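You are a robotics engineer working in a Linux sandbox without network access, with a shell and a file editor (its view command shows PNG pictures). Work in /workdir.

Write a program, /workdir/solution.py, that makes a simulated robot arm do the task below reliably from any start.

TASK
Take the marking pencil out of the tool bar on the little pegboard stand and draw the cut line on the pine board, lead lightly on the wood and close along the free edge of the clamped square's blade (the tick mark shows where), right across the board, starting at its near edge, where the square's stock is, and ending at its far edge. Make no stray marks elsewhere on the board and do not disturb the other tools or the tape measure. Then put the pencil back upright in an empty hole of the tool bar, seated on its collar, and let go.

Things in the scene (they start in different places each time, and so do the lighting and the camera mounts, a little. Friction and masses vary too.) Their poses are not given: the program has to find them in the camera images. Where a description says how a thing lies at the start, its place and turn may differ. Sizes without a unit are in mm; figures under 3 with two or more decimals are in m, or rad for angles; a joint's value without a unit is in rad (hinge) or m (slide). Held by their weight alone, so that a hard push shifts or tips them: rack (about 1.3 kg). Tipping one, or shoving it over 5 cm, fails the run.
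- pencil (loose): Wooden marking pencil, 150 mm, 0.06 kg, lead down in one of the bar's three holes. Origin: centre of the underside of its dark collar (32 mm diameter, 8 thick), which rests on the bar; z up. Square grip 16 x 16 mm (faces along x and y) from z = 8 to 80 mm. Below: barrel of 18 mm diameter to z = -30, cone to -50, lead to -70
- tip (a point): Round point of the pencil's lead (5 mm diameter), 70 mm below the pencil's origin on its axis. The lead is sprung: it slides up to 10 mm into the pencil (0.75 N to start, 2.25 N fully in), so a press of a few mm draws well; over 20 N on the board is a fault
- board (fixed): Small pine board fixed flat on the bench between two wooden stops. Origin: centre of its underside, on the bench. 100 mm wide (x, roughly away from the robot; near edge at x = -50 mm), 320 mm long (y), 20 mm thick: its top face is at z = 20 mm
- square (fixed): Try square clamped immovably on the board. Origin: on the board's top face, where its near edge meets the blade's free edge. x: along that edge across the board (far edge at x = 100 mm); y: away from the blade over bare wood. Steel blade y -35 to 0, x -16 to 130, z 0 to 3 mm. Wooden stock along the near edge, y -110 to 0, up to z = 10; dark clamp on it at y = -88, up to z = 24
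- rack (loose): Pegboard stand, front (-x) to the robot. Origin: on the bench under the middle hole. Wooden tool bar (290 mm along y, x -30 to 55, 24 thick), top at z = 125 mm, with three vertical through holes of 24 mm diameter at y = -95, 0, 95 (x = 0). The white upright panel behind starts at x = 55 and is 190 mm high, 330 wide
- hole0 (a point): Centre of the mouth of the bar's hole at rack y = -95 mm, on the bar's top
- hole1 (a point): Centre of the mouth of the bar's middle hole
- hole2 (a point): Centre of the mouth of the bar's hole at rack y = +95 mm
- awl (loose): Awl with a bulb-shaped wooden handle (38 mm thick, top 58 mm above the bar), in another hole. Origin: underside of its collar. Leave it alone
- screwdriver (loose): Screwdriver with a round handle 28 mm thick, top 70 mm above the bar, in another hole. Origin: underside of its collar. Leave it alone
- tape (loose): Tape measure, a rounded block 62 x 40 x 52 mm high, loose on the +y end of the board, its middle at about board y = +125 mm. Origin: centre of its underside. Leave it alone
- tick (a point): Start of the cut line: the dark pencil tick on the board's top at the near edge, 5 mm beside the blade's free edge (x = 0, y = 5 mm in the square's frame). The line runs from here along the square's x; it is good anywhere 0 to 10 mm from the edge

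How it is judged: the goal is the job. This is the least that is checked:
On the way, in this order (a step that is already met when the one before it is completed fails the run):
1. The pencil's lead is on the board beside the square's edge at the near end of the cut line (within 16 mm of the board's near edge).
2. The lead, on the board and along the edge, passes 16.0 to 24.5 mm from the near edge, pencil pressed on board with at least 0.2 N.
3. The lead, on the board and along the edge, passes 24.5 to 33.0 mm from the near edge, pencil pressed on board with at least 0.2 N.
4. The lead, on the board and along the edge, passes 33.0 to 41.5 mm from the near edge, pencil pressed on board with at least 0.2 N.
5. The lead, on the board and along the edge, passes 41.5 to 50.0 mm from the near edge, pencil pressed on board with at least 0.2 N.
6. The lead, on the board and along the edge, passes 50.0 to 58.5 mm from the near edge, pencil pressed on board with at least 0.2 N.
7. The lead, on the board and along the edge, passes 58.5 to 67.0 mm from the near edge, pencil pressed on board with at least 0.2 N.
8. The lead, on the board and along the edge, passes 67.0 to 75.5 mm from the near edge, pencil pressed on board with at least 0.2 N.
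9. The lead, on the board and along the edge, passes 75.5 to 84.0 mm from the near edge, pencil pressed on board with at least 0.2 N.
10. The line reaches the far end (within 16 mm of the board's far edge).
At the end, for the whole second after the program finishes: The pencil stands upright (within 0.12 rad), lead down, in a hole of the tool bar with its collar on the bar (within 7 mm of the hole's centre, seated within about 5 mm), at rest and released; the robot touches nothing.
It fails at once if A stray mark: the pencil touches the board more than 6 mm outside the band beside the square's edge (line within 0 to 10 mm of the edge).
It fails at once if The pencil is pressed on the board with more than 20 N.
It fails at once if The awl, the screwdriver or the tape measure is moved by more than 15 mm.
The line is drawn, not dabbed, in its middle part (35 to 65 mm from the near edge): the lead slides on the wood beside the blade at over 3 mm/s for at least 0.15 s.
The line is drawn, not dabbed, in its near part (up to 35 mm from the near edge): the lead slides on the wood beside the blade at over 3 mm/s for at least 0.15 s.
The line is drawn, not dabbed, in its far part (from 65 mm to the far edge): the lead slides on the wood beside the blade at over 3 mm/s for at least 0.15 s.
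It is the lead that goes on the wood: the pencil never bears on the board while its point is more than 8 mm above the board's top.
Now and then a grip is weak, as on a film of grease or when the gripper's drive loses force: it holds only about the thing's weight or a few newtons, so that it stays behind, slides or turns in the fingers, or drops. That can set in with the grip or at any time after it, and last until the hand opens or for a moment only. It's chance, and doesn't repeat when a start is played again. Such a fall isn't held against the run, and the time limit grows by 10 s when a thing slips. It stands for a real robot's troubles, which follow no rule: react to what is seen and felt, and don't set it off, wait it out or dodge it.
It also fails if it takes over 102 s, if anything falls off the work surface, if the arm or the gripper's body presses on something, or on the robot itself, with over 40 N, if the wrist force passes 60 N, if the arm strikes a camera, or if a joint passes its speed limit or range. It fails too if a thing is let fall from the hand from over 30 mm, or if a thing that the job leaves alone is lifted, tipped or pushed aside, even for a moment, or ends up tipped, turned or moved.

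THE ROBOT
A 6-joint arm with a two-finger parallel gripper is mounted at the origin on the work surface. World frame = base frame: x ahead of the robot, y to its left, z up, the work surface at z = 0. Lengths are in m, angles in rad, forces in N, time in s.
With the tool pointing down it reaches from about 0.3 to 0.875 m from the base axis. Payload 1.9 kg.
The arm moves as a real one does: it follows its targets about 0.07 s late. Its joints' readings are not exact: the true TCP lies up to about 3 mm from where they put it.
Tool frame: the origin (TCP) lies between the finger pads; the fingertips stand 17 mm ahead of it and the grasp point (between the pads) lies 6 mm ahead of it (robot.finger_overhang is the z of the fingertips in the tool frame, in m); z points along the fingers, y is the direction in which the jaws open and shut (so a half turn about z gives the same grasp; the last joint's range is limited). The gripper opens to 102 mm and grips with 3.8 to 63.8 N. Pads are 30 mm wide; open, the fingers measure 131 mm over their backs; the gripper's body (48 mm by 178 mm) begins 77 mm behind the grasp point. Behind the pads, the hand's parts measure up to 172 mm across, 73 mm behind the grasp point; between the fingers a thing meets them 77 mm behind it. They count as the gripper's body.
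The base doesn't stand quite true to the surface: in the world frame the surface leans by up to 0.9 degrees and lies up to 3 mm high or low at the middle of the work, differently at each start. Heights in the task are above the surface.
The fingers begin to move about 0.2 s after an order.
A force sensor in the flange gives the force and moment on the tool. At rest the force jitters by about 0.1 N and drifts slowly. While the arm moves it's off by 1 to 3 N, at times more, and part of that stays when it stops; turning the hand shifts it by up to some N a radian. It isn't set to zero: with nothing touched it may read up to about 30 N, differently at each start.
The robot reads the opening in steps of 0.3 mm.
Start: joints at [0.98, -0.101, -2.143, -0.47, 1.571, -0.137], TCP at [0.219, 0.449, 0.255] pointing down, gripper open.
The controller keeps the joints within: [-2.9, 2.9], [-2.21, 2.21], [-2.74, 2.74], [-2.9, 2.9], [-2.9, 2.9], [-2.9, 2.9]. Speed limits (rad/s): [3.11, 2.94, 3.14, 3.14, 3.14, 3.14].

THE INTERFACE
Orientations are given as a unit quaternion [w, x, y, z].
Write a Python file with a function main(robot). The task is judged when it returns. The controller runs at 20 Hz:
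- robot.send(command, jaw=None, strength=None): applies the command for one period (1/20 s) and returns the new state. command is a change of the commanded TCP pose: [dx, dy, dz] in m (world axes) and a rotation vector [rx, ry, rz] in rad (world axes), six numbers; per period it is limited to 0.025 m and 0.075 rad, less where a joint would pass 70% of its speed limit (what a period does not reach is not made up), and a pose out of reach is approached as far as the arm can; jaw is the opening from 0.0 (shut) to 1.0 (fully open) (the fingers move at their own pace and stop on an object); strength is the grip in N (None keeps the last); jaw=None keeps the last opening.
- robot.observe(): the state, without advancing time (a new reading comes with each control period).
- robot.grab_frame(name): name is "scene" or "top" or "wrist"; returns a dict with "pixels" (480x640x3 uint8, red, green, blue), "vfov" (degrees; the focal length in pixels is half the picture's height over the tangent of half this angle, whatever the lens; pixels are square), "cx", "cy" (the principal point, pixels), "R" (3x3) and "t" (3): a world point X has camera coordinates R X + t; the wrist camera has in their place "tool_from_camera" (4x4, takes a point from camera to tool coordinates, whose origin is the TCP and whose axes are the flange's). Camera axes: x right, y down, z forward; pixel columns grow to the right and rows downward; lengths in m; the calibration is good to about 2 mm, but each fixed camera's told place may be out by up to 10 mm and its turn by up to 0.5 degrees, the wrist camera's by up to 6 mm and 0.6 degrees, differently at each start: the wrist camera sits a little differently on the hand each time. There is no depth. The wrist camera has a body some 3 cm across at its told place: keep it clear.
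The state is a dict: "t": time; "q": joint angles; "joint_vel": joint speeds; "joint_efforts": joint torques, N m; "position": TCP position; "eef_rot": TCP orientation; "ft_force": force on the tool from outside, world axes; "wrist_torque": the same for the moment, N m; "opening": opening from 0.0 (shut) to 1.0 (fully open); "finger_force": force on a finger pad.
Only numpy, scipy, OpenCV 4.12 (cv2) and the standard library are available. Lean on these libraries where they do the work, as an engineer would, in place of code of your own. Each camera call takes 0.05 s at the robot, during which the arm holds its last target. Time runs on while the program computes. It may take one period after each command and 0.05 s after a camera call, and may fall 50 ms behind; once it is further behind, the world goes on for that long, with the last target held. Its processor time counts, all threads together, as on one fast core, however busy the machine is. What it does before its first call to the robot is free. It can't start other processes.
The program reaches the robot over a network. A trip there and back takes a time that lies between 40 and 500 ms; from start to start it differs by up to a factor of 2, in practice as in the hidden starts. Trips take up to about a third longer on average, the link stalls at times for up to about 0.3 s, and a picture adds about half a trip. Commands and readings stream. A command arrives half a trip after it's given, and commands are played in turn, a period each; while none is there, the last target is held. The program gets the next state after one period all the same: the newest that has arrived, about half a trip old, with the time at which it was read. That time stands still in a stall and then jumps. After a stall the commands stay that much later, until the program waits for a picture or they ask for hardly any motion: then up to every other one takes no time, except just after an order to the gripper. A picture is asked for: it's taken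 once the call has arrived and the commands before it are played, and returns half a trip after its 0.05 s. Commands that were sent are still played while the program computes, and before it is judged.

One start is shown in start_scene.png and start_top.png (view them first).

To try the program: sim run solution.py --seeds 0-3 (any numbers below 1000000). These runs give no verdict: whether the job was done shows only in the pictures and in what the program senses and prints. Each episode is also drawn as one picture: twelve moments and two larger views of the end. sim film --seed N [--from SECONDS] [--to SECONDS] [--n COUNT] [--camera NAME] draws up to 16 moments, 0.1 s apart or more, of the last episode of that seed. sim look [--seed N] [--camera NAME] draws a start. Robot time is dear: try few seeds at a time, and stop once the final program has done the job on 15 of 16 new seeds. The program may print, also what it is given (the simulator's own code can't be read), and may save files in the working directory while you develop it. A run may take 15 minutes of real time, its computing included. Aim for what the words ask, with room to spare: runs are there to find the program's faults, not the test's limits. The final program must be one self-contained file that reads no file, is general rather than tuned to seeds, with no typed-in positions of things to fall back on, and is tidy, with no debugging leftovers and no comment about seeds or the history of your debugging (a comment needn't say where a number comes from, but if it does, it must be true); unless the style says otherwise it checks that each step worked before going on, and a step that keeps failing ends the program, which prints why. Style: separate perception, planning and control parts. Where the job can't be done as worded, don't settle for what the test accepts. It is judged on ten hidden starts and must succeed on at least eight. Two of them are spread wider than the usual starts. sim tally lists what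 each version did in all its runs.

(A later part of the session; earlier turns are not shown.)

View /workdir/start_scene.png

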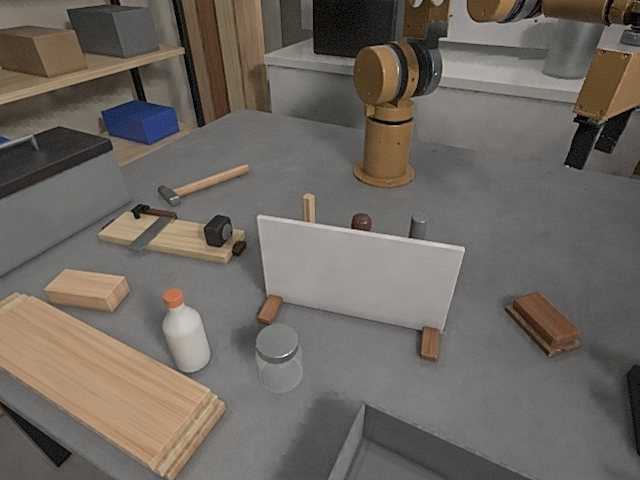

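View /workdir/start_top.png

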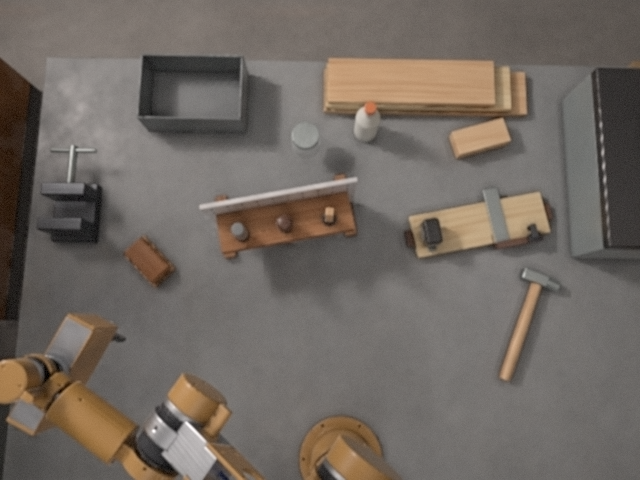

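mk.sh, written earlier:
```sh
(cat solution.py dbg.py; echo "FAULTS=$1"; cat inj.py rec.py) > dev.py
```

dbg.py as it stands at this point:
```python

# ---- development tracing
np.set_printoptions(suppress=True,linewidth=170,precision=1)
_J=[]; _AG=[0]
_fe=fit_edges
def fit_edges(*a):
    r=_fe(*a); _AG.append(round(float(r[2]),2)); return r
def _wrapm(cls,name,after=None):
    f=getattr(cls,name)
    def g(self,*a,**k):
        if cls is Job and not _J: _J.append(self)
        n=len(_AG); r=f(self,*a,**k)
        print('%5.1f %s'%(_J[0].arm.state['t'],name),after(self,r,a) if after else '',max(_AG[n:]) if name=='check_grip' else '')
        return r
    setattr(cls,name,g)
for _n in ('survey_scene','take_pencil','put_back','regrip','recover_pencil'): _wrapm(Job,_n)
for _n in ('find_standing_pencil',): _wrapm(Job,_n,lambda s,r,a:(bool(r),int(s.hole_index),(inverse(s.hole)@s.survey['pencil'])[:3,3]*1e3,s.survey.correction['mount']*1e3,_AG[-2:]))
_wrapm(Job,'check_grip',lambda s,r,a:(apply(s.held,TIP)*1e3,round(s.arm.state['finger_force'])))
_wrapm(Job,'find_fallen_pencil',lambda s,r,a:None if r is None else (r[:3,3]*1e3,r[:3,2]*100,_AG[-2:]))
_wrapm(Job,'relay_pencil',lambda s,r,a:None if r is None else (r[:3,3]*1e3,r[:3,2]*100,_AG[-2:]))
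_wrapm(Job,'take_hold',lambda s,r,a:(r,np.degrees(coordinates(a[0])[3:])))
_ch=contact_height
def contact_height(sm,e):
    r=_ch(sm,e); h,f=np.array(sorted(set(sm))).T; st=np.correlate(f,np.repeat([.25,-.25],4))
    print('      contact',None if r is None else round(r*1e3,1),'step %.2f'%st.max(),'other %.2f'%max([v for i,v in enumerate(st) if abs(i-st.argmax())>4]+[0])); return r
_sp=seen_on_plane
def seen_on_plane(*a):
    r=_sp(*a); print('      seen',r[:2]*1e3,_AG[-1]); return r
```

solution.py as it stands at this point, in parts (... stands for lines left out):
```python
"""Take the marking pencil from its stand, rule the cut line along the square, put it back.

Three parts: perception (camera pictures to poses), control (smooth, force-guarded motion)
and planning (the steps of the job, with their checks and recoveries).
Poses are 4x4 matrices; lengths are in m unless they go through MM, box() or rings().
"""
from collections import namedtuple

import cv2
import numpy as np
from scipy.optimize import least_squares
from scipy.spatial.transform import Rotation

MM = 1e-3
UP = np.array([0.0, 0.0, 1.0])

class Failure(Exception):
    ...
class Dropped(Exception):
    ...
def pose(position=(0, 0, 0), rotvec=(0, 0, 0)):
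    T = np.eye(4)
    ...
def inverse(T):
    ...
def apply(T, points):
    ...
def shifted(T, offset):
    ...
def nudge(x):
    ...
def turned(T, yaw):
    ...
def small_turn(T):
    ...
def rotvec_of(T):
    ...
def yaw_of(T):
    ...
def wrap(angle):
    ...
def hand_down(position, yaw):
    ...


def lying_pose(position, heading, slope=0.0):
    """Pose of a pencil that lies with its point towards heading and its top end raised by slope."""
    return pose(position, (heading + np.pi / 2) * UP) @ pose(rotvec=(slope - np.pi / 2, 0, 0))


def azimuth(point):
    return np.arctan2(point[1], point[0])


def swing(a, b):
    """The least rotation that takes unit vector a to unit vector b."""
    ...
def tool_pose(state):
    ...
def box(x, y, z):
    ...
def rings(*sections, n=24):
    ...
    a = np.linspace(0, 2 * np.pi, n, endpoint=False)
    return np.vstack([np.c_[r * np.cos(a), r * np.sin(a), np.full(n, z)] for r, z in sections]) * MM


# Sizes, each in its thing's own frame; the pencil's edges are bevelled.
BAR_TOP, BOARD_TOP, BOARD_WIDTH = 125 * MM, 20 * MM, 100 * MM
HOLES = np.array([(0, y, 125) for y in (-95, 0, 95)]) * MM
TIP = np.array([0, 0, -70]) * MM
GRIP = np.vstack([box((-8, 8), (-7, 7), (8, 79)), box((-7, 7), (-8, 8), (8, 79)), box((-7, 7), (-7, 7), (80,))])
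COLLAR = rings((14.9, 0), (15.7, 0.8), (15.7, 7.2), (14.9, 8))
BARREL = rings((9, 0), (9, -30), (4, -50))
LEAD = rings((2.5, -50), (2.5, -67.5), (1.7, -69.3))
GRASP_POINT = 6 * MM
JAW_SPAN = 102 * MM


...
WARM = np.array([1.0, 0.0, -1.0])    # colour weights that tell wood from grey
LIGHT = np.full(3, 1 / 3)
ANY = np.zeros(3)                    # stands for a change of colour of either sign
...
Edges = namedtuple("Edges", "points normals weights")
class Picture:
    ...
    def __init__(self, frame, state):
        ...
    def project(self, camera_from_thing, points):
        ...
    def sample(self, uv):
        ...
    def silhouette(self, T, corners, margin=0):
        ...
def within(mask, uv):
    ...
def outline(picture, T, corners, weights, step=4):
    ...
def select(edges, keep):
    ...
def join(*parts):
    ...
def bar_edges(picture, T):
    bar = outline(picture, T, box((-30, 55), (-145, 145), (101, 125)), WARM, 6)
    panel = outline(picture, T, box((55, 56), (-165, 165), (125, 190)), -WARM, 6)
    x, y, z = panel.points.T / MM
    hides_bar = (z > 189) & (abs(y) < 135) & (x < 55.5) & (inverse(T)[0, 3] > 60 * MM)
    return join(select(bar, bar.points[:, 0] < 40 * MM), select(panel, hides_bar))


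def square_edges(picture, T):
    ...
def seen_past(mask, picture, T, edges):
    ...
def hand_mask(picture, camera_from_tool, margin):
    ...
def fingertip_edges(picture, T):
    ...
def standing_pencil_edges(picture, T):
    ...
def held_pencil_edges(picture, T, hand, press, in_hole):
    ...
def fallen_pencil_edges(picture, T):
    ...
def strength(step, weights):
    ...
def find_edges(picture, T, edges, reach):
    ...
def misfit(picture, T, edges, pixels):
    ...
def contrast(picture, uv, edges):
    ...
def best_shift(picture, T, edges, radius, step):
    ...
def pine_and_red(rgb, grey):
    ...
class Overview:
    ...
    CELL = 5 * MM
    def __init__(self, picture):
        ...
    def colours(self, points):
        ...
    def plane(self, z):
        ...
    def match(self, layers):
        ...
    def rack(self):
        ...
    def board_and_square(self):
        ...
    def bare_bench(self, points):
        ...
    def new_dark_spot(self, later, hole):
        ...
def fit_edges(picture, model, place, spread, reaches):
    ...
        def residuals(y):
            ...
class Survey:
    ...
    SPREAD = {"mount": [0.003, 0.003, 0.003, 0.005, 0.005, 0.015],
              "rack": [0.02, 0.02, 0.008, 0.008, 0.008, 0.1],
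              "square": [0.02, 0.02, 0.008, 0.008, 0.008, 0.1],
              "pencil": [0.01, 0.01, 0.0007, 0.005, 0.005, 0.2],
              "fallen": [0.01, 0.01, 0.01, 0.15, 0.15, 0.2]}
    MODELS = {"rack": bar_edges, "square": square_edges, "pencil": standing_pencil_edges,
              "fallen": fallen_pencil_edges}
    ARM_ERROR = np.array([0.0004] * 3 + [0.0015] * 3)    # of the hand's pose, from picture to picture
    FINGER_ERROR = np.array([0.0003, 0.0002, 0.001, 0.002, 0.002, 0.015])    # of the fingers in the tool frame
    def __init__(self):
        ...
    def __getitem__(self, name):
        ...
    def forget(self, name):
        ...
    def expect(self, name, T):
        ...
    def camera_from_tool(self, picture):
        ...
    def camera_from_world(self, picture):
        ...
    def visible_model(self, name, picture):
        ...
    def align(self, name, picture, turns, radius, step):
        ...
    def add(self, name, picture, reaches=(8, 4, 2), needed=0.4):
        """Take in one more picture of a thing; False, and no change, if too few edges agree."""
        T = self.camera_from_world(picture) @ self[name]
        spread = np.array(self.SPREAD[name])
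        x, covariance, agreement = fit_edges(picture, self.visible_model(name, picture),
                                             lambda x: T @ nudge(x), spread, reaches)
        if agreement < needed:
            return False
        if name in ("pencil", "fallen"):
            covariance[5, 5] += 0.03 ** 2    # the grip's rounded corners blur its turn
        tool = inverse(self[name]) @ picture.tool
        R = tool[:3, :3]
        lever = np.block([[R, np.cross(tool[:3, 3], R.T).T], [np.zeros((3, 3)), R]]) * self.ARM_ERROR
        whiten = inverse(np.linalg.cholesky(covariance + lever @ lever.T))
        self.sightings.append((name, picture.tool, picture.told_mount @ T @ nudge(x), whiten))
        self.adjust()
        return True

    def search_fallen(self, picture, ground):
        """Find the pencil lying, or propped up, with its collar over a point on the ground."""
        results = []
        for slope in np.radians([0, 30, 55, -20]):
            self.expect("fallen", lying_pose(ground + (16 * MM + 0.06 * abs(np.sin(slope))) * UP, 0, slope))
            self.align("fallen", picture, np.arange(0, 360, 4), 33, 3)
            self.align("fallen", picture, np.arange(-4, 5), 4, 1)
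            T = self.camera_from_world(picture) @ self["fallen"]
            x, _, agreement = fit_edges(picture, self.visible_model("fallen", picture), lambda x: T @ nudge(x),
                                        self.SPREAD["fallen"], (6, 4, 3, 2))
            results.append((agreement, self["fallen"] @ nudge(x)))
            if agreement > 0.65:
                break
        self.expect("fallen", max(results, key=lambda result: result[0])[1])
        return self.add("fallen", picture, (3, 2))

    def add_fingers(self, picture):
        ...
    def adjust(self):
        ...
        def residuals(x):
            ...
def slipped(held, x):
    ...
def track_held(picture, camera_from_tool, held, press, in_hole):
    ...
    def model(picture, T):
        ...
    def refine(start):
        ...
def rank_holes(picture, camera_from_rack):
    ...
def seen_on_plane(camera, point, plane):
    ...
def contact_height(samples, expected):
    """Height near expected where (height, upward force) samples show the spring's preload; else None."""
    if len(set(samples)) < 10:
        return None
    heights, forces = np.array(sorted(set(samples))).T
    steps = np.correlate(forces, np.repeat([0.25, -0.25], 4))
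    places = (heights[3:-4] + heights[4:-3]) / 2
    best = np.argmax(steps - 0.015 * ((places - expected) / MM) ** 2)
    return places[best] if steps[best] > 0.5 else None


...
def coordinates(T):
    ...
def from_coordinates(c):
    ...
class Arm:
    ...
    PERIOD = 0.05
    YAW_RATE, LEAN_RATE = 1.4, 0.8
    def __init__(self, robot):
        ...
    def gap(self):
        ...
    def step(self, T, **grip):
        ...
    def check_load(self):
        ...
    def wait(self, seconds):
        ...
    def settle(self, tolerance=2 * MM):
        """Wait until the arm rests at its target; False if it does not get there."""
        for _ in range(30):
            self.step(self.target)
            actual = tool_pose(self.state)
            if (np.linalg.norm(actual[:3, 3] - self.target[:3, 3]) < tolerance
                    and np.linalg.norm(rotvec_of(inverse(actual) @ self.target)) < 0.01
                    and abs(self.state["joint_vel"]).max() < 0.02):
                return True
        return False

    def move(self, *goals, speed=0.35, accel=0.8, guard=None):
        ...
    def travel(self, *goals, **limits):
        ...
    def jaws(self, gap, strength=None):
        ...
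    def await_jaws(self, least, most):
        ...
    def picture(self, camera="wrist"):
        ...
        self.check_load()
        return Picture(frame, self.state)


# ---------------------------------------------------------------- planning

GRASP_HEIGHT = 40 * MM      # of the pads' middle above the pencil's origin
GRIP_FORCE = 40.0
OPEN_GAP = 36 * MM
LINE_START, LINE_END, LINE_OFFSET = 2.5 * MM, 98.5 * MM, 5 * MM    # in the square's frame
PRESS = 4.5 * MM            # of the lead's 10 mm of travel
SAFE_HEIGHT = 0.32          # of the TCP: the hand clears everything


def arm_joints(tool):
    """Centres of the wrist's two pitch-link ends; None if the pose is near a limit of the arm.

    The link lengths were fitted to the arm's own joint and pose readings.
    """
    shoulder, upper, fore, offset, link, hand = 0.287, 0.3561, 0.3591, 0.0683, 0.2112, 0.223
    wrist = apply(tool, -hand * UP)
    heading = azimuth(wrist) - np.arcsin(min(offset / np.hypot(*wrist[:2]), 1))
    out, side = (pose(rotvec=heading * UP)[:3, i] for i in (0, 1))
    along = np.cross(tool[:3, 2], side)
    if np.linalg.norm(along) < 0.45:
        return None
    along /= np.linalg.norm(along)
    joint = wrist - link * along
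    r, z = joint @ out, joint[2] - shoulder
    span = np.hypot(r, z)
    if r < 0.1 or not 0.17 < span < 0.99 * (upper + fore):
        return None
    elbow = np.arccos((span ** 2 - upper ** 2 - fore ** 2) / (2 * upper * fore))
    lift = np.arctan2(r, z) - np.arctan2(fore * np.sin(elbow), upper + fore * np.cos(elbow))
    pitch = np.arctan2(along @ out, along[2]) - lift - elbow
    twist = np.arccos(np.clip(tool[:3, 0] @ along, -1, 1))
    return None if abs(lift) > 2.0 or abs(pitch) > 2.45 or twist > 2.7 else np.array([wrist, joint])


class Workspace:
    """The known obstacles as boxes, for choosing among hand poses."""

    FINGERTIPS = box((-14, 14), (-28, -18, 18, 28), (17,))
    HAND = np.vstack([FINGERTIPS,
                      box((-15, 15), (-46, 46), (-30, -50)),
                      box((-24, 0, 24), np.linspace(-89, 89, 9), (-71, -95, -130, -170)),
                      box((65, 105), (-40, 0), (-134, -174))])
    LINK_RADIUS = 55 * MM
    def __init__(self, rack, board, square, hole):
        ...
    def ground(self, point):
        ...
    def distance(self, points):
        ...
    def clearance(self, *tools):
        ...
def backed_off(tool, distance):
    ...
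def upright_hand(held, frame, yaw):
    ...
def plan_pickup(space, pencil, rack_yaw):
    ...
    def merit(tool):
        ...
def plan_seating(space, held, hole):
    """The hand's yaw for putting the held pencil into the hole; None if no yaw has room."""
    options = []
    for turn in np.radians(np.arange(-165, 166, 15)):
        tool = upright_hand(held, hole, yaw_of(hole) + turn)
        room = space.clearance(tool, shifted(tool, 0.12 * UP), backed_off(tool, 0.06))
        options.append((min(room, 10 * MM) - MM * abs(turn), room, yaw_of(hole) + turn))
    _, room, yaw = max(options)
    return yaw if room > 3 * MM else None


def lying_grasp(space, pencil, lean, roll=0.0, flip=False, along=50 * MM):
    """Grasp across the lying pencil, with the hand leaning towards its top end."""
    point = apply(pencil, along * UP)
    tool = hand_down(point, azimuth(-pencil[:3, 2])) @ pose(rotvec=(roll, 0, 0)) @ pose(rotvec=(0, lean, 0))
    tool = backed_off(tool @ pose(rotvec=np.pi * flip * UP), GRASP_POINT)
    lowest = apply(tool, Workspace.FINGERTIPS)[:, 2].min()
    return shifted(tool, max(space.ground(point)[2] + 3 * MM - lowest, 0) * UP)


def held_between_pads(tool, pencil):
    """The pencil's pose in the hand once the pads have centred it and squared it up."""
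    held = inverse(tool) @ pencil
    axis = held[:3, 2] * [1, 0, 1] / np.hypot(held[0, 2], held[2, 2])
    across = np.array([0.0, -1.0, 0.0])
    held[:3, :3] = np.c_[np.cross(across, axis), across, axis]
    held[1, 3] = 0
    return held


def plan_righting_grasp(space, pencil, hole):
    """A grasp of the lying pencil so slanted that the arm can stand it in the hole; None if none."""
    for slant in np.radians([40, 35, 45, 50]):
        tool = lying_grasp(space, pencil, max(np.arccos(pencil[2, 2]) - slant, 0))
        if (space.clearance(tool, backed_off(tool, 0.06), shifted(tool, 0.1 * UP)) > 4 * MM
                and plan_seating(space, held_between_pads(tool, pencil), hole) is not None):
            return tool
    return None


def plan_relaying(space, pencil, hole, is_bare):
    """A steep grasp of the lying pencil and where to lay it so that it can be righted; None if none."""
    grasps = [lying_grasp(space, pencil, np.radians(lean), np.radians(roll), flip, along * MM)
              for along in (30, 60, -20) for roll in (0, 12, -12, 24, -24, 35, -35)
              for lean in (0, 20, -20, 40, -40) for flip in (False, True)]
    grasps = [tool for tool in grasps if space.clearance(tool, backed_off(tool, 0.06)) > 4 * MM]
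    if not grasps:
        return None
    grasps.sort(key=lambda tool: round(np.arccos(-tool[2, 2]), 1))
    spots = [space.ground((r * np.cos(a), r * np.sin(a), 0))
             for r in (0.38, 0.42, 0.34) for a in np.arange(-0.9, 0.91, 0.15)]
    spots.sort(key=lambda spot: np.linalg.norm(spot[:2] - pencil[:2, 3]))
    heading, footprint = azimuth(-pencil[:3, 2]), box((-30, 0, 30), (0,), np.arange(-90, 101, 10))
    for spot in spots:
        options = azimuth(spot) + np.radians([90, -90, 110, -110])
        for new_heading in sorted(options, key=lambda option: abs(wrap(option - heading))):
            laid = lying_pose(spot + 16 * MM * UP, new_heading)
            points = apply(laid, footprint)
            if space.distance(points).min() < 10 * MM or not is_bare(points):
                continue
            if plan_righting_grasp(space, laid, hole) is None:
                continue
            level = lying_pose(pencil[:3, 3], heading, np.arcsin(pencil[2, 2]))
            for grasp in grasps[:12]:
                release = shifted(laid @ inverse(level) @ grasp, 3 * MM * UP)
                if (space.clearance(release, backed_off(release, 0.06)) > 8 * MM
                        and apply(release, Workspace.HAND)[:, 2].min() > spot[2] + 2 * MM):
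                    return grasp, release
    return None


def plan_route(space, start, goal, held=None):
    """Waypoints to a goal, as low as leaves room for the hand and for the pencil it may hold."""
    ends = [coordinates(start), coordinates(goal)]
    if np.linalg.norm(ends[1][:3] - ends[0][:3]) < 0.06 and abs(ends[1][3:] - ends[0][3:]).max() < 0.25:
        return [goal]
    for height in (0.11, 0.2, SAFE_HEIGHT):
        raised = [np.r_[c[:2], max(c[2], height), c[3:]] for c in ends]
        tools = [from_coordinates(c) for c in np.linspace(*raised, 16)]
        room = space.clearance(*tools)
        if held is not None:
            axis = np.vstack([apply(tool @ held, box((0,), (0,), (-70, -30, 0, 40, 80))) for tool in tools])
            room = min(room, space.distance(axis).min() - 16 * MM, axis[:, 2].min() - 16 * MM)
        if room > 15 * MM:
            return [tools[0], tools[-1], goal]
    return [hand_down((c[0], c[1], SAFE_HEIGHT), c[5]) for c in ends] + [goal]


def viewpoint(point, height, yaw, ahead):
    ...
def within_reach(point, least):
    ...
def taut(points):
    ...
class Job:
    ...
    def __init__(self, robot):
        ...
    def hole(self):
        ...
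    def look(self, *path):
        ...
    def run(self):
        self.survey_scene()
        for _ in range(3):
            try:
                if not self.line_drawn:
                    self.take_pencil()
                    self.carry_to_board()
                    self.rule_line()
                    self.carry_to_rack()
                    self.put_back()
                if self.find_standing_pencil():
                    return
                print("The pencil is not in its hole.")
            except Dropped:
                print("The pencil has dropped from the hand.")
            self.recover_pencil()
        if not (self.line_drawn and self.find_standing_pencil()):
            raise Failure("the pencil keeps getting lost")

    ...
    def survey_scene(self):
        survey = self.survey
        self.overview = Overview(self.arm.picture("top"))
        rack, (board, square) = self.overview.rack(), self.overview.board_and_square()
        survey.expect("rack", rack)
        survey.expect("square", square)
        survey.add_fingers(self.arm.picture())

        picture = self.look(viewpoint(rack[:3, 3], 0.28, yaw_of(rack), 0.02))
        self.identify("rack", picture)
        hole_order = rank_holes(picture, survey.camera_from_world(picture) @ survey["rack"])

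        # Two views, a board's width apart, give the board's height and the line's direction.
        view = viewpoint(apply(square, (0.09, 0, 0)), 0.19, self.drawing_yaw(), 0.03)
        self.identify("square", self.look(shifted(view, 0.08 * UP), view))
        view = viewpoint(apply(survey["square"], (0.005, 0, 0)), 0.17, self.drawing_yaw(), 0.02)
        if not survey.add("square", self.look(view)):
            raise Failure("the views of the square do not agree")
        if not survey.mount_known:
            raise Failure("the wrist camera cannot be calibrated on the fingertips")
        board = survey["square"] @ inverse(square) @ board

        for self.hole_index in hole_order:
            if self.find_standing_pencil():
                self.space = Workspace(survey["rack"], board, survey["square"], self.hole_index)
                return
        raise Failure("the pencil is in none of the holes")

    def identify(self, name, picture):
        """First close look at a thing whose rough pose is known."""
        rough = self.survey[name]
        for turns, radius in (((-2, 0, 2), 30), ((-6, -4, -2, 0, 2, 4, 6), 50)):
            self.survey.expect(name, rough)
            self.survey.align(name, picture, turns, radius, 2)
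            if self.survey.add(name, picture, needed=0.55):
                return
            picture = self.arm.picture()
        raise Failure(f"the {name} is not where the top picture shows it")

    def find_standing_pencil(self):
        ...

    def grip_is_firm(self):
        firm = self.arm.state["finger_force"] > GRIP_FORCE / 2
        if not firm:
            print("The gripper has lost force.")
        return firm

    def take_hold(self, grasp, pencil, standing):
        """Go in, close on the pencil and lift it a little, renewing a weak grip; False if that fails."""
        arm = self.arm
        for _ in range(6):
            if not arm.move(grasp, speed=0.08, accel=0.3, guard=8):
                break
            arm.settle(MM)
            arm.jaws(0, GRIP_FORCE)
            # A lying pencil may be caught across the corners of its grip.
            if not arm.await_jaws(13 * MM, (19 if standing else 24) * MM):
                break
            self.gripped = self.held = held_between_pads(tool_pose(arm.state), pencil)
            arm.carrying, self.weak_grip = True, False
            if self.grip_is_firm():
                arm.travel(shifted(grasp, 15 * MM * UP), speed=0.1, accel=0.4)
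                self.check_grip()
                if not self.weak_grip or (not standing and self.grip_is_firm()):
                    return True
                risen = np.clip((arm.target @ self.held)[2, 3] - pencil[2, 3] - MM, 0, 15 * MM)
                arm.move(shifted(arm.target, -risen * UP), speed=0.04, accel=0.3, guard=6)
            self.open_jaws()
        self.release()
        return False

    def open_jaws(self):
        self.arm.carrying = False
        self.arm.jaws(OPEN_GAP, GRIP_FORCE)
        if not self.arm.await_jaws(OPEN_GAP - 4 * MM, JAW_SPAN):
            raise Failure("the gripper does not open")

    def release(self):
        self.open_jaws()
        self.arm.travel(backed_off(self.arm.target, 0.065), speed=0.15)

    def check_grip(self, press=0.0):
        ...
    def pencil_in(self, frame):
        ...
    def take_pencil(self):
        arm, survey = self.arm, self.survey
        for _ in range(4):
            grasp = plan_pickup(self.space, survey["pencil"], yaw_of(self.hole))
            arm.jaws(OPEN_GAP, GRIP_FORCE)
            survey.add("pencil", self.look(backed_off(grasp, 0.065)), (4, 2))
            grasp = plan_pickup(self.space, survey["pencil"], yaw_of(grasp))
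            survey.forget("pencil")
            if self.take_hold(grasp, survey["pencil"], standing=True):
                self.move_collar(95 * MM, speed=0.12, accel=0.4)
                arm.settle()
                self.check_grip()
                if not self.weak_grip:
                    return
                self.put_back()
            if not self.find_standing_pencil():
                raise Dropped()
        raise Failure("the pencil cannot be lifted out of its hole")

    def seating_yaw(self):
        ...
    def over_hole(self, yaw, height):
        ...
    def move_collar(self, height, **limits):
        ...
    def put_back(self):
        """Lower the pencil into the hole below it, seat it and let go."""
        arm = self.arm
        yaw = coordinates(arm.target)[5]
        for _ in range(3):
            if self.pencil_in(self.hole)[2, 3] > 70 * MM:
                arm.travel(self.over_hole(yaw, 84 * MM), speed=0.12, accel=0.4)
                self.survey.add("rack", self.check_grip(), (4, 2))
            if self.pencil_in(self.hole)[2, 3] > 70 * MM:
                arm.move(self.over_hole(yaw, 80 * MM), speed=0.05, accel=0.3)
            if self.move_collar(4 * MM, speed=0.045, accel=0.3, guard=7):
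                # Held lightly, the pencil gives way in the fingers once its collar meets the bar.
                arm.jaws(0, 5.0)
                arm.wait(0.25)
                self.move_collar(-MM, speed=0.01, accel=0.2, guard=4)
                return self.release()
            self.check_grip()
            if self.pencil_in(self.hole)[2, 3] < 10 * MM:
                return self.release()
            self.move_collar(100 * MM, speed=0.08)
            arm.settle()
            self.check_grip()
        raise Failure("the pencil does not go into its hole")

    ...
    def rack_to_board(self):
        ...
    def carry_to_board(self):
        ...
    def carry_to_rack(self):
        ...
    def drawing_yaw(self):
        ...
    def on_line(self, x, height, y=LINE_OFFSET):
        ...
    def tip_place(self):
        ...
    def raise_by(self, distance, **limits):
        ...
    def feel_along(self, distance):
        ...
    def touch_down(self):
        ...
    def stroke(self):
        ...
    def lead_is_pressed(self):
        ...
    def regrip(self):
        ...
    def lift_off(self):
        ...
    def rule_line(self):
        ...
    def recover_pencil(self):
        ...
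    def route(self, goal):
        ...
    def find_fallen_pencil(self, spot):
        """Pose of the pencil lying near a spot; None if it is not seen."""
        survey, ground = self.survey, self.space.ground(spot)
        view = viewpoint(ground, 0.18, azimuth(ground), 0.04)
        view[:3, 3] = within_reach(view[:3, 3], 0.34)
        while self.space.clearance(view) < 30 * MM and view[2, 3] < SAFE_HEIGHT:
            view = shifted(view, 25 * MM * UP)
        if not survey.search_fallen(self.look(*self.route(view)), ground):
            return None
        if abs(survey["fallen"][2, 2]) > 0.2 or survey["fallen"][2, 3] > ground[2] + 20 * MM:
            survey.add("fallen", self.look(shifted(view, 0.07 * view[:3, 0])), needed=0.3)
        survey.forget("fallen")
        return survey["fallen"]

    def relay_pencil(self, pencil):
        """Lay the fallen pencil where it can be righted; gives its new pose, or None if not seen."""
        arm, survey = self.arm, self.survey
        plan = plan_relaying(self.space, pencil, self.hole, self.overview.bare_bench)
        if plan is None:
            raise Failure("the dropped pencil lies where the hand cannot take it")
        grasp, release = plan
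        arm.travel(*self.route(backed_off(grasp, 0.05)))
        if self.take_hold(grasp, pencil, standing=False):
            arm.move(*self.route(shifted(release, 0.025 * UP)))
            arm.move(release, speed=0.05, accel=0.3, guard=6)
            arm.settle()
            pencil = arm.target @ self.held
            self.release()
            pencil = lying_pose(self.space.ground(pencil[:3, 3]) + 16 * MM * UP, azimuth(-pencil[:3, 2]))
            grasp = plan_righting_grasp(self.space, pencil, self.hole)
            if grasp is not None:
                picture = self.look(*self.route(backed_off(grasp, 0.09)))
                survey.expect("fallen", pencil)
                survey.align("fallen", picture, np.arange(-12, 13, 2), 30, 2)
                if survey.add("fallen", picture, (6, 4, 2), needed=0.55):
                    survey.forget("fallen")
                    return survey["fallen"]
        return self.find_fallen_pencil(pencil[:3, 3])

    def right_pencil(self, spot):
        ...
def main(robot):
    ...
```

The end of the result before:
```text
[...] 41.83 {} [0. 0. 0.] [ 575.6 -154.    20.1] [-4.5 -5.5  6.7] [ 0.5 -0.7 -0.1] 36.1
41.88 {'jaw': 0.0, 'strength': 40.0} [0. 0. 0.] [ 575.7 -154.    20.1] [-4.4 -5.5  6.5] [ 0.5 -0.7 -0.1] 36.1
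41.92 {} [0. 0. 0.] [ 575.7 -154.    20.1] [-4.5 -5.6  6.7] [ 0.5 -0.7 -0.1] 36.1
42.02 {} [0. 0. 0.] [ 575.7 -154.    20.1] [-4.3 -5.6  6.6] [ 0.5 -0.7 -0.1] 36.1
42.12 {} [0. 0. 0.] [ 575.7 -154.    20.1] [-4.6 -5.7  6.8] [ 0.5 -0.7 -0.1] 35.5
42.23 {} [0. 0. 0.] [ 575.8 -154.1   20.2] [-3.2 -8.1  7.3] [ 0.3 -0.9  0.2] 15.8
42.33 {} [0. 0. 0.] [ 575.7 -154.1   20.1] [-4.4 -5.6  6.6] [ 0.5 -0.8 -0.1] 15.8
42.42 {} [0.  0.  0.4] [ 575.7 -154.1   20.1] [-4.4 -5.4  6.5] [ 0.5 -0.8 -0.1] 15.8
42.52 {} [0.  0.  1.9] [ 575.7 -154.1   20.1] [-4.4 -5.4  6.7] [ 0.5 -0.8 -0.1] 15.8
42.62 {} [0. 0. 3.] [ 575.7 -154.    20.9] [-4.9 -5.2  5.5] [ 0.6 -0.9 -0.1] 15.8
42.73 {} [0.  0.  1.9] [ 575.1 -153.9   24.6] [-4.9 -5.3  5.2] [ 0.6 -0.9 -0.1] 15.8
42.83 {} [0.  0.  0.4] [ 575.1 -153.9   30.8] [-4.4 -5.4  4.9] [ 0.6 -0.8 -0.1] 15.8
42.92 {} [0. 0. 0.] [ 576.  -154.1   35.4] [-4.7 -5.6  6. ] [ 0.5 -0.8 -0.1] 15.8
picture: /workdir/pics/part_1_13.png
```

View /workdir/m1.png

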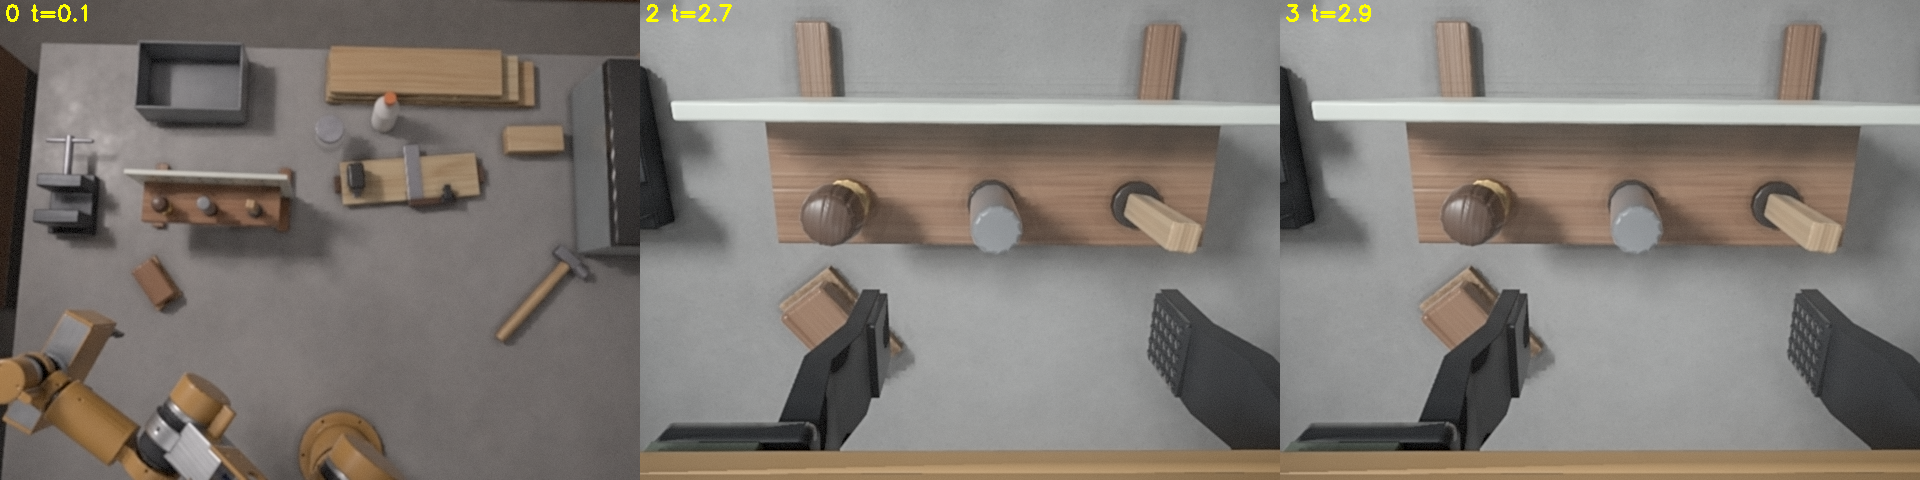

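```bash
cd /workdir; cat > t11.py <<'E'
exec(open('replay.py').read())
AG=[];_f=fit_edges
def fit_edges(*a):
    r=_f(*a);AG.append(round(float(r[2]),2));return r
fr,log=pickle.load(open('data/r_15329507452.pkl','rb')); P=[Picture(f[1],f[2]) for f in fr]
o=Overview(P[0]); S=Survey(); S.add_fingers(P[1]); print(S.correction['mount']*1e3); S.expect('rack',o.rack()); p=P[2]; im=fr[2][1]['pixels'][...,::-1].copy()
def draw(c):
    T=S.camera_from_world(p)@S['rack']
    for u in p.project(T,bar_edges(p,T).points): cv2.circle(im,tuple(np.int32(u)),1,c)
    print(S['rack'][:3,3]*1e3,yaw_of(S['rack']),inverse(T)[:3,3]*1e3)
draw((255,0,0)); S.align('rack',p,(-2,0,2),30,2); draw((0,255,0)); print(S.add('rack',p,needed=0),AG); draw((0,0,255))
cv2.imwrite('m1.png',cv2.resize(im,None,fx=2,fy=2))
fr,log=pickle.load(open('data/r_15489335370.pkl','rb'))
F=np.array([s['ft_force'] for _,_,s in log]); from scipy.ndimage import median_filter
d=np.linalg.norm(F-median_filter(F,(61,1)),axis=1)
for (c,k,s),e in zip(log,d):
    if e>6: print(round(s['t'],2),s['position']*1e3,s['ft_force'],round(e,1))
E
python3 t11.py
```

View /workdir/m1.png

```text
[ 0.8 -0.6  0.6 -0.1  0.1  0.2]
[525. 285.   0.] 0.0 [ 65.6  20.6 434.2]
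[521.4 288.5   0. ] -7.9772924540761e-20 [ 69.1  17.1 434.2]
True [1.0, 0.48]
[521.7 289.4  -2.4] -0.008731542568342491 [ 71.   16.1 436.2]
51.33 [439.8 111.3 175.6] [  1.6 -11.7  28.7] 27.2
51.43 [440.3 111.6 175.1] [ 1.5 -5.7 10.7] 8.6
51.48 [440.3 111.7 174.8] [ 1.6 -5.9 11. ] 8.8
51.53 [440.3 111.7 174.8] [ 1.3 -6.1 11.2] 9.1
51.58 [440.3 111.7 174.8] [ 1.  -6.2 11.1] 8.9
51.63 [440.3 111.7 174.8] [ 1.1 -6.1 11.3] 9.2
51.68 [440.3 111.7 174.8] [ 1.2 -6.1 11.4] 9.2
51.73 [440.3 111.7 174.8] [ 1.4 -6.2 11.4] 9.3
51.78 [440.4 111.7 174.7] [ 1.2 -5.8 11.5] 9.3
51.83 [440.5 111.7 174.5] [ 1.2 -6.  11.2] 9.0
51.88 [440.5 111.7 174. ] [ 1.8 -6.2 11. ] 8.9
51.93 [440.5 111.7 173.5] [ 1.2 -6.  11.2] 9.1
51.98 [440.5 111.7 173. ] [ 2.  -5.7 11.5] 9.4
52.03 [440.5 111.7 172.6] [ 2.1 -5.8 11.4] 9.3
52.08 [440.5 111.7 172.1] [ 2.1 -5.5 11.5] 9.4
52.13 [440.5 111.7 171.7] [ 1.8 -5.9 11.6] 9.5
52.18 [440.5 111.7 171.2] [ 1.6 -5.9 11.4] 9.3
52.23 [440.5 111.7 170.8] [ 1.4 -5.5 10.9] 8.8
52.28 [440.5 111.7 170.3] [ 1.6 -6.5 15.4] 13.3
52.33 [440.6 111.7 170.3] [ 1.1 -7.6 18.9] 16.8
52.38 [440.6 111.7 170.3] [ 1.  -7.3 19. ] 16.9
52.43 [440.6 111.7 170.3] [ 1.  -7.3 19. ] 16.9
```

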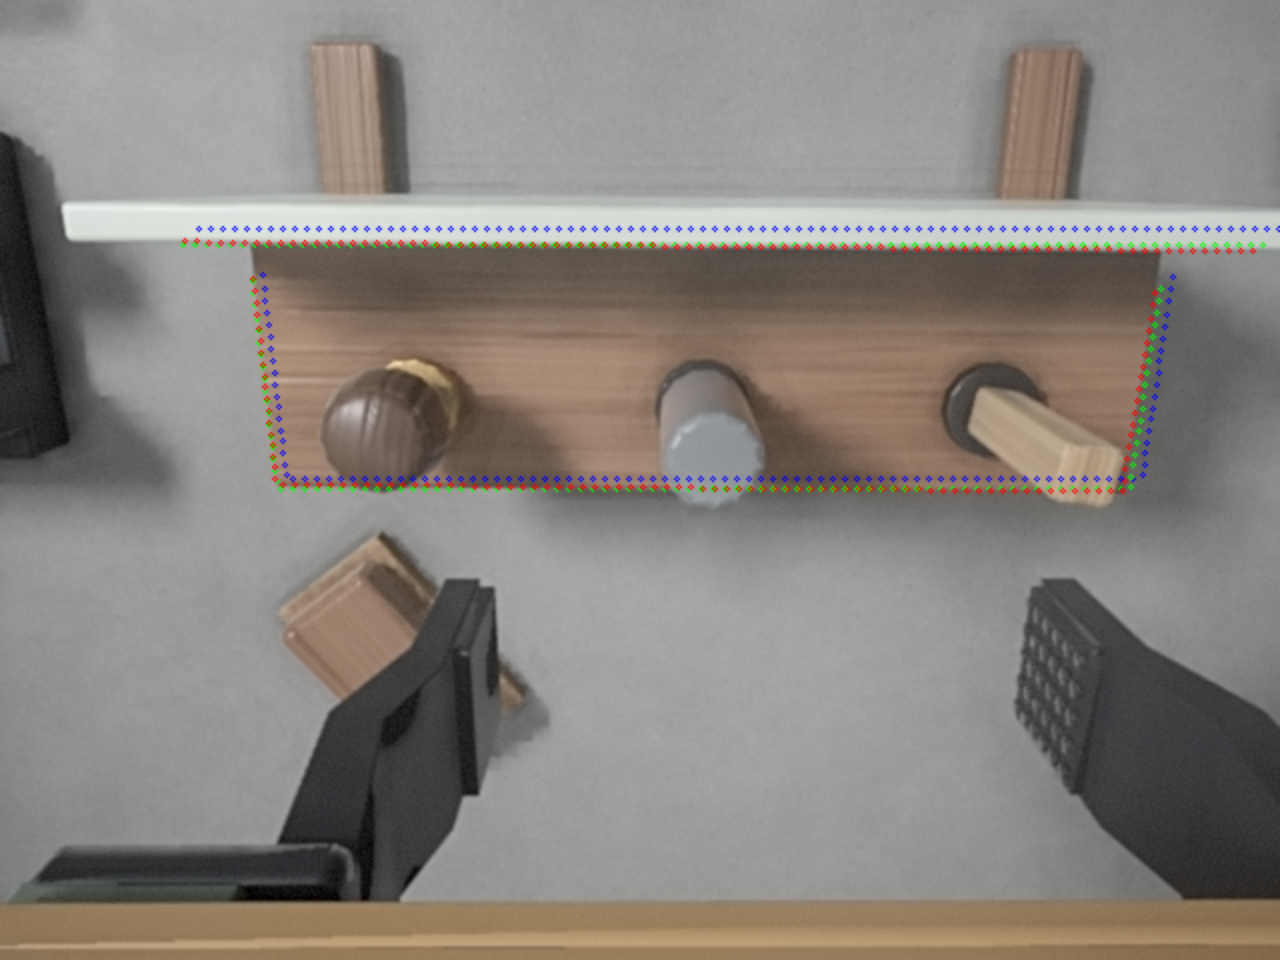

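```bash
cd /workdir; python3 - <<'E'
s=open('solution.py').read()
def rep(a,b):
    global s
    assert s.count(a)==1,(s.count(a),a); s=s.replace(a,b)
def sect(a,b,new):
    global s
    i=s.index(a); j=s.index(b,i); s=s[:i]+new+s[j:]
rep('(125, 190)), -WARM, 6)','(125, 190)), LIGHT - WARM / 2, 8)')
rep('picture, needed=0.55):\n                return\n','picture, needed=0.5):\n                return\n')
rep('from collections import namedtuple\n','from collections import namedtuple\nfrom functools import partial\nfrom itertools import product\n')
sect('            if self.move_collar(4 * MM','            self.check_grip()\n            if self.pencil_in(self.hole)[2, 3] < 10','''            if self.move_collar(14 * MM, speed=0.05, accel=0.3, guard=7):
                # Held lightly, the pencil gives way in the fingers once its collar meets the bar.
                arm.jaws(0, LIGHT_GRIP_FORCE)
                self.move_collar(-MM, speed=0.02, accel=0.2, guard=6)
                return self.release()
''')
rep('GRIP_FORCE = 40.0','GRIP_FORCE, LIGHT_GRIP_FORCE = 40.0, 5.0')
rep('''        self.arm.jaws(OPEN_GAP, GRIP_FORCE)
        if not''','''        self.arm.jaws(OPEN_GAP)
        if not''')
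sect('def lying_grasp','def held_between_pads','''def lying_grasp(space, lean, roll, flip, along, pencil):
    """Grasp across the lying pencil at a place along it, with the hand leaning towards its top end."""
    point = apply(pencil, along * UP)
    tool = hand_down(point, heading_of(pencil)) @ pose(rotvec=(roll, 0, 0)) @ pose(rotvec=(0, lean, 0))
    tool = backed_off(tool @ pose(rotvec=np.pi * flip * UP), GRASP_POINT)
    ground = space.ground(point)[2]
    floor = np.clip(apply(pencil, COLLAR)[:, 2].min(), ground - 2 * MM, ground + 7 * MM)
    return shifted(tool, max(floor + 4 * MM - apply(tool, Workspace.FINGERTIPS)[:, 2].min(), 0) * UP)


''')
rep('def azimuth(point):','''def heading_of(pencil):
    """Compass direction of a lying pencil's point."""
    return azimuth(-pencil[:3, 2])


def azimuth(point):''')
rep('box((-14, 14), (-28','box((-15, 15), (-28')
sect('def plan_righting_grasp','def plan_route','''def plan_righting(space, pencil, hole):
    """A way to grasp the lying pencil so slanted that the arm can stand it in the hole; None if none.

    A way to grasp is a function from the pencil's pose to the hand's.
    """
    for slant in np.radians([40, 35, 45, 50]):
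        way = partial(lying_grasp, space, max(np.arccos(pencil[2, 2]) - slant, 0), 0, False, 50 * MM)
        tool = way(pencil)
        if (space.clearance(tool, backed_off(tool, STAND_OFF), shifted(tool, 0.1 * UP)) > 4 * MM
                and plan_seating(space, held_between_pads(tool, pencil), hole) is not None):
            return way
    return None


def plan_relaying(space, pencil, hole, is_bare):
    """A steep way to grasp the lying pencil, and a pose from which it can be righted; None if none."""
    def fits(way, pencil, room):
        tool = way(pencil)
        return space.clearance(tool, backed_off(tool, STAND_OFF)) > room

    tilts = sorted(product(np.radians([0, 20, -20, 40, -40]), np.radians([0, 12, -12, 24, -24, 35, -35])),
                   key=lambda tilt: np.hypot(*tilt))
    ways = [partial(lying_grasp, space, lean, roll, flip, along * MM)
            for (lean, roll), along, flip in product(tilts, (30, 60, -20), (False, True))]
    ways = [way for way in ways if fits(way, pencil, 4 * MM)][:12]
    spots = [space.ground((r * np.cos(a), r * np.sin(a), 0))
             for r in (0.38, 0.42, 0.34) for a in np.arange(-0.9, 0.91, 0.15)]
    spots.sort(key=lambda spot: np.linalg.norm(spot[:2] - pencil[:2, 3]))
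    footprint = box((-30, 0, 30), (0,), np.arange(-90, 101, 10))
    for spot in spots:
        headings = azimuth(spot) + np.radians([90, -90, 110, -110])
        for heading in sorted(headings, key=lambda heading: abs(wrap(heading - heading_of(pencil)))):
            laid = lying_pose(spot + COLLAR_RADIUS * UP, heading)
            points = apply(laid, footprint)
            if space.distance(points).min() > 10 * MM and is_bare(points):
                way = next((way for way in ways if fits(way, laid, 8 * MM)), None)
                if way is not None and plan_righting(space, laid, hole) is not None:
                    return way, laid
    return None


''')
rep('TIP = np.array([0, 0, -70]) * MM\n','TIP = np.array([0, 0, -70]) * MM\nCOLLAR_RADIUS = 16 * MM\n')
rep('ground + (16 * MM + 0.06','ground + (COLLAR_RADIUS + 0.06')
rep('space.distance(axis).min() - 16 * MM, axis[:, 2].min() - 16 * MM)','min(space.distance(axis).min(), axis[:, 2].min()) - COLLAR_RADIUS)')
rep('OPEN_GAP = 36 * MM\n','OPEN_GAP = 36 * MM\nSTAND_OFF = 65 * MM         # from a grasp, for a last look\n')
s=s.replace('backed_off(grasp, 0.065)','backed_off(grasp, STAND_OFF)').replace('backed_off(self.arm.target, 0.065)','backed_off(self.arm.target, STAND_OFF)').replace('backed_off(tool, 0.06))\n        options','backed_off(tool, STAND_OFF))\n        options')
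rep('''            if not arm.move(grasp, speed=0.08, accel=0.3, guard=8):
                break
            arm.settle(MM)
''','''            if not self.reach_in(grasp, standing):
                break
''')
rep('arm.travel(shifted(grasp, 15 * MM * UP)','arm.travel(shifted(arm.target, 15 * MM * UP)')
rep('''    def take_hold(self''','''    def reach_in(self, grasp, standing):
        """Bring the open jaws to a grasp, creeping when near the bench; False if something is in the way."""
        arm = self.arm
        if not arm.move(grasp if standing else backed_off(grasp, 8 * MM), speed=0.08, accel=0.3, guard=8):
            return False
        if not standing:
            arm.settle()
            if not arm.move(grasp, speed=0.008, accel=0.2, guard=5):
                arm.move(shifted(arm.target, 2 * MM * UP), speed=0.02)
        arm.settle(MM)
        return True

    def take_hold(self''')
rep('''        survey.forget("fallen")
        return survey["fallen"]

    def relay''','''        return survey["fallen"]

    def relay''')
sect('    def relay_pencil','def main','''    def pick_fallen(self, way):
        """Take a last look at the fallen pencil and pick it up; False if that fails."""
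        survey = self.survey
        self.arm.jaws(OPEN_GAP)
        picture = self.look(*self.route(backed_off(way(survey["fallen"]), STAND_OFF)))
        seen = survey.add("fallen", picture, (8, 4, 2), needed=0.5)
        if not seen:
            survey.align("fallen", picture, np.arange(-14, 15, 2), 36, 2)
            seen = survey.add("fallen", picture, (6, 4, 2), needed=0.35)
        survey.forget("fallen")
        grasp = way(survey["fallen"])
        if not seen or self.space.clearance(grasp) < 0:
            return False
        self.arm.move(backed_off(grasp, 40 * MM), speed=0.1, accel=0.5)
        return self.take_hold(grasp, survey["fallen"], standing=False)

    def relay_pencil(self):
        """Lay the fallen pencil where it can be righted; False if it is not picked up."""
        arm, survey = self.arm, self.survey
        plan = plan_relaying(self.space, survey["fallen"], self.hole, self.overview.bare_bench)
        if plan is None:
            raise Failure("the dropped pencil lies where the hand cannot take it")
        way, laid = plan
        if not self.pick_fallen(way):
            return False
        release = way(laid)
        low_end = apply(release @ self.held, np.vstack([COLLAR, GRIP, LEAD]))[:, 2].min()
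        release = shifted(release, (max(laid[2, 3] - COLLAR_RADIUS - low_end, 0) + 4 * MM) * UP)
        arm.travel(*self.route(shifted(release, 15 * MM * UP)))
        arm.move(release, speed=0.025, accel=0.2, guard=5)
        self.release()
        survey.expect("fallen", laid)
        return True

    def right_pencil(self, spot):
        """Pick up the pencil lying near a spot and stand it in its hole."""
        found = self.find_fallen_pencil(spot)
        for _ in range(4):
            if not found:
                return
            way = plan_righting(self.space, self.survey["fallen"], self.hole)
            if way is None:
                if self.relay_pencil():
                    continue
            elif self.pick_fallen(way):
                self.arm.travel(*self.route(self.over_hole(self.seating_yaw(), 0.11)))
                self.check_grip()
                return self.put_back()
            found = self.find_fallen_pencil(self.survey["fallen"][:3, 3])


''')
rep('"""Pose of the pencil lying near a spot; None if it is not seen."""','"""Survey the pencil lying near a spot; False if it is not seen."""')
rep('''ground):
            return None
        if abs(survey''','''ground):
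            return False
        if abs(survey''')
rep('''        return survey["fallen"]

    def pick''','''        return True

    def pick''')
rep('''        if abs(survey["fallen"][2, 2]) > 0.2 or survey["fallen"][2, 3] > ground[2] + 20 * MM:
''','''        if abs(survey["fallen"][2, 2]) > 0.2 or survey["fallen"][2, 3] > ground[2] + 25 * MM:    # propped up
''')
rep('''        view = viewpoint(ground, 0.18,''','''        survey.forget("fallen")
        view = viewpoint(ground, 0.18,''')
rep('''                if self.find_standing_pencil():
                    return
                print("The pencil is not''','''                if self.find_standing_pencil():
                    return
                print("The pencil is not''')
open('solution.py','w').write(s)
d=open('dbg.py').read()
i=d.index("_wrapm(Job,'find_fallen_pencil'"); j=d.index("_wrapm(Job,'take_hold'")
d=d[:i]+"for _n in ('find_fallen_pencil','pick_fallen','relay_pencil'): _wrapm(Job,_n,lambda s,r,a:(r,s.survey['fallen'][:3,3]*1e3,s.survey['fallen'][:3,2]*100,round(s.space.ground(s.survey['fallen'][:3,3])[2]*1e3,1)))\n_wrapm(Job,'identify',lambda s,r,a:_AG[-1])\n"+d[j:]
d=d.replace("def seen_on_plane(*a):\n    r=_sp(*a); print('      seen',r[:2]*1e3,_AG[-1]); return r","def seen_on_plane(*a):\n    r=_sp(*a); print('      seen',r[:2]*1e3); return r")
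open('dbg.py','w').write(d)
E
sh mk.sh "[('carry_to_rack',1,25,'drop')]"; sim run dev.py --seeds 13-14 | grep -v -e seen -e 'check_grip.*40)'; sh mk.sh "[('carry_to_board',1,30,'drop')]"; sim run dev.py --seeds 16| grep -v -e seen -e 'check_grip.*40)'
```

```text
seed 13: ran (65.32 s, 2.59 s of it while the program computed)
  peaks (forces smoothed over 0.04 s; joint_speed as a share of its limit): {'wrist_N': 6.49, 'joint_speed': 0.58}
  printed:
      2.9 identify 0.82 
      5.6 identify 1.0 
      9.6 find_standing_pencil (True, 1, array([-0.2, -0.1, -0.1]), array([-1.8, -2.6,  2.1,  0.8,  1.5,  5.4]), [1.0, 0.86]) 
      9.6 survey_scene  
     13.9 take_hold (True, array([-0. , -0. ,  8.5])) 
     15.5 take_pencil  
          contact 1.4 step 1.05 other 0.52
          contact -0.8 step 0.88 other 0.33
       INJECT 33.9917 0.2941176470588235
       INJECT 34.3917 0.0
    The pencil has dropped from the hand.
     37.3 find_standing_pencil (False, 1, array([-0.9, -2.9, -0. ]), array([-1.8, -2.6,  2.2,  2.9,  0.1,  5. ]), [1.0, 0.23]) 
     42.0 find_fallen_pencil (True, array([386.9,  38. ,  19.8]), array([-30.6,  95.1,   4.8]), np.float64(-3.9)) 
     50.7 take_hold (True, array([-44.8, -15.1, -71.4])) 
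     50.7 pick_fallen (True, array([386.4,  36.1,  13.6]), array([-31.9,  94.5,  -7.5]), np.float64(-3.9)) 
     60.4 put_back  
     63.3 find_standing_pencil (True, 1, array([-0.2, -1. , -0.1]), array([-1.6, -2.5,  1.7,  2.2,  1.6,  6.5]), [1.0, 0.84]) 
     63.3 recover_pencil  
     63.8 find_standing_pencil (True, 1, array([-0. , -0.9, -0.1]), array([-1.6, -2.5,  1.6,  2.2,  1.6,  6.6]), [1.0, 0.83]) 
    Done: the line is drawn and the pencil is back in its hole.
    saved data/r_15652108372.pkl
seed 14: ran (83.43 s, 3.45 s of it while the program computed)
  peaks (forces smoothed over 0.04 s; joint_speed as a share of its limit): {'wrist_N': 8.93, 'joint_speed': 0.5}
  printed:
      2.6 identify 0.84 
      5.2 identify 1.0 
      8.8 find_standing_pencil (True, 0, array([-0.2,  0.4, -0.1]), array([ 0.8, -0.6,  0.5, -0.2, -0.2,  7. ]), [1.0, 0.86]) 
      8.8 survey_scene  
     13.2 take_hold (True, array([-0. ,  0. , -8.7])) 
     14.8 take_pencil  
          contact 1.2 step 1.26 other 0.44
          contact 0.9 step 1.17 other 0.34
       INJECT 33.0083 0.2941176470588235
       INJECT 33.4083 0.0
    The pencil has dropped from the hand.
     36.3 find_standing_pencil (False, 0, array([-0. , -2.9, -0. ]), array([ 0.8, -0.6,  0.6, -1.2, -2. ,  6.8]), [0.92, 0.13]) 
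     40.7 find_fallen_pencil (True, array([471.4, 102.9,  17.2]), array([23.7, 96.7, -8.8]), np.float64(-1.1)) 
     48.3 take_hold (True, array([   0. ,    0. , -103.7])) 
     48.3 pick_fallen (True, array([473.1, 102.9,  14.4]), array([23.6, 96.7, -9.4]), np.float64(-1.1)) 
     55.7 relay_pencil (True, array([415.3,  62.8,  15. ]), array([ 47.9, -87.8,   0. ]), np.float64(-1.0)) 
    The pencil has slipped: its point moved 6 mm.
     62.5 take_hold (True, array([ 44. ,  23.7, 118.3])) 
     62.5 pick_fallen (True, array([413.9,  70.1,   8.6]), array([ 47.3, -87.6,  -9.4]), np.float64(-1.0)) 
    The pencil has slipped: its point moved 9 mm.
     78.3 put_back  
     81.3 find_standing_pencil (True, 0, array([-1.8, -0.6,  0. ]), array([ 1.4, -0.4, -0.4, -2.1,  4. ,  6.9]), [1.0, 0.87]) 
     81.3 recover_pencil  
     81.9 find_standing_pencil (True, 0, array([-2. , -0.5,  0. ]), array([ 1.4, -0.4, -0.4, -2.7,  3.9,  6. ]), [1.0, 0.84]) 
    Done: the line is drawn and the pencil is back in its hole.
    saved data/r_15666660670.pkl
seed 13 drawn, picture: /workdir/pics/film_20_13.png
seed 14 drawn, picture: /workdir/pics/film_20_14.png
2 run
seed 16: stopped at 58.42 s: the force at the wrist passed 60 N (58.42 s, 4.8 s of it while the program computed)
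  peaks (forces smoothed over 0.04 s; joint_speed as a share of its limit): {'wrist_N': 61.09, 'joint_speed': 0.45}
  printed:
      2.7 identify 0.76 
      5.6 identify 1.0 
      9.5 find_standing_pencil (True, 0, array([0. , 0.6, 0. ]), array([1.5, 1.7, 2.7, 3.3, 3. , 6.8]), [1.0, 0.86]) 
      9.5 survey_scene  
     14.0 take_hold (True, array([-0. , -0. ,  2.1])) 
     15.7 take_pencil  
       INJECT 17.25 0.2941176470588235
       INJECT 17.6417 0.0
    The pencil has dropped from the hand.
     25.0 find_fallen_pencil (True, array([ 486.3, -169.9,   15.2]), array([-83.3,  54.9,   6.7]), np.float64(2.8)) 
    The gripper has lost force.
     34.0 check_grip (array([100.7,  -0.7,  -2.2]), 2) 0.41
    The gripper has lost force.
    The pencil has slipped: its point moved 14 mm.
     39.2 take_hold (True, array([ -0. ,   0. , -33.8])) 
     39.2 pick_fallen (True, array([ 487.3, -171. ,   14.1]), array([-82.3,  55.2, -13.6]), np.float64(2.8)) 
     44.6 relay_pencil (True, array([ 401.2, -124.1,   18.7]), array([29.6, 95.5,  0. ]), np.float64(2.7)) 
     52.2 take_hold (True, array([ -42.9,   13.7, -107.7])) 
     52.2 pick_fallen (True, array([ 399.8, -136.3,   11.7]), array([30.2, 94.6, 11.6]), np.float64(2.7)) 
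    saved data/r_15721399051.pkl
seed 16 drawn, picture: /workdir/pics/film_21_16.png
1 run
```

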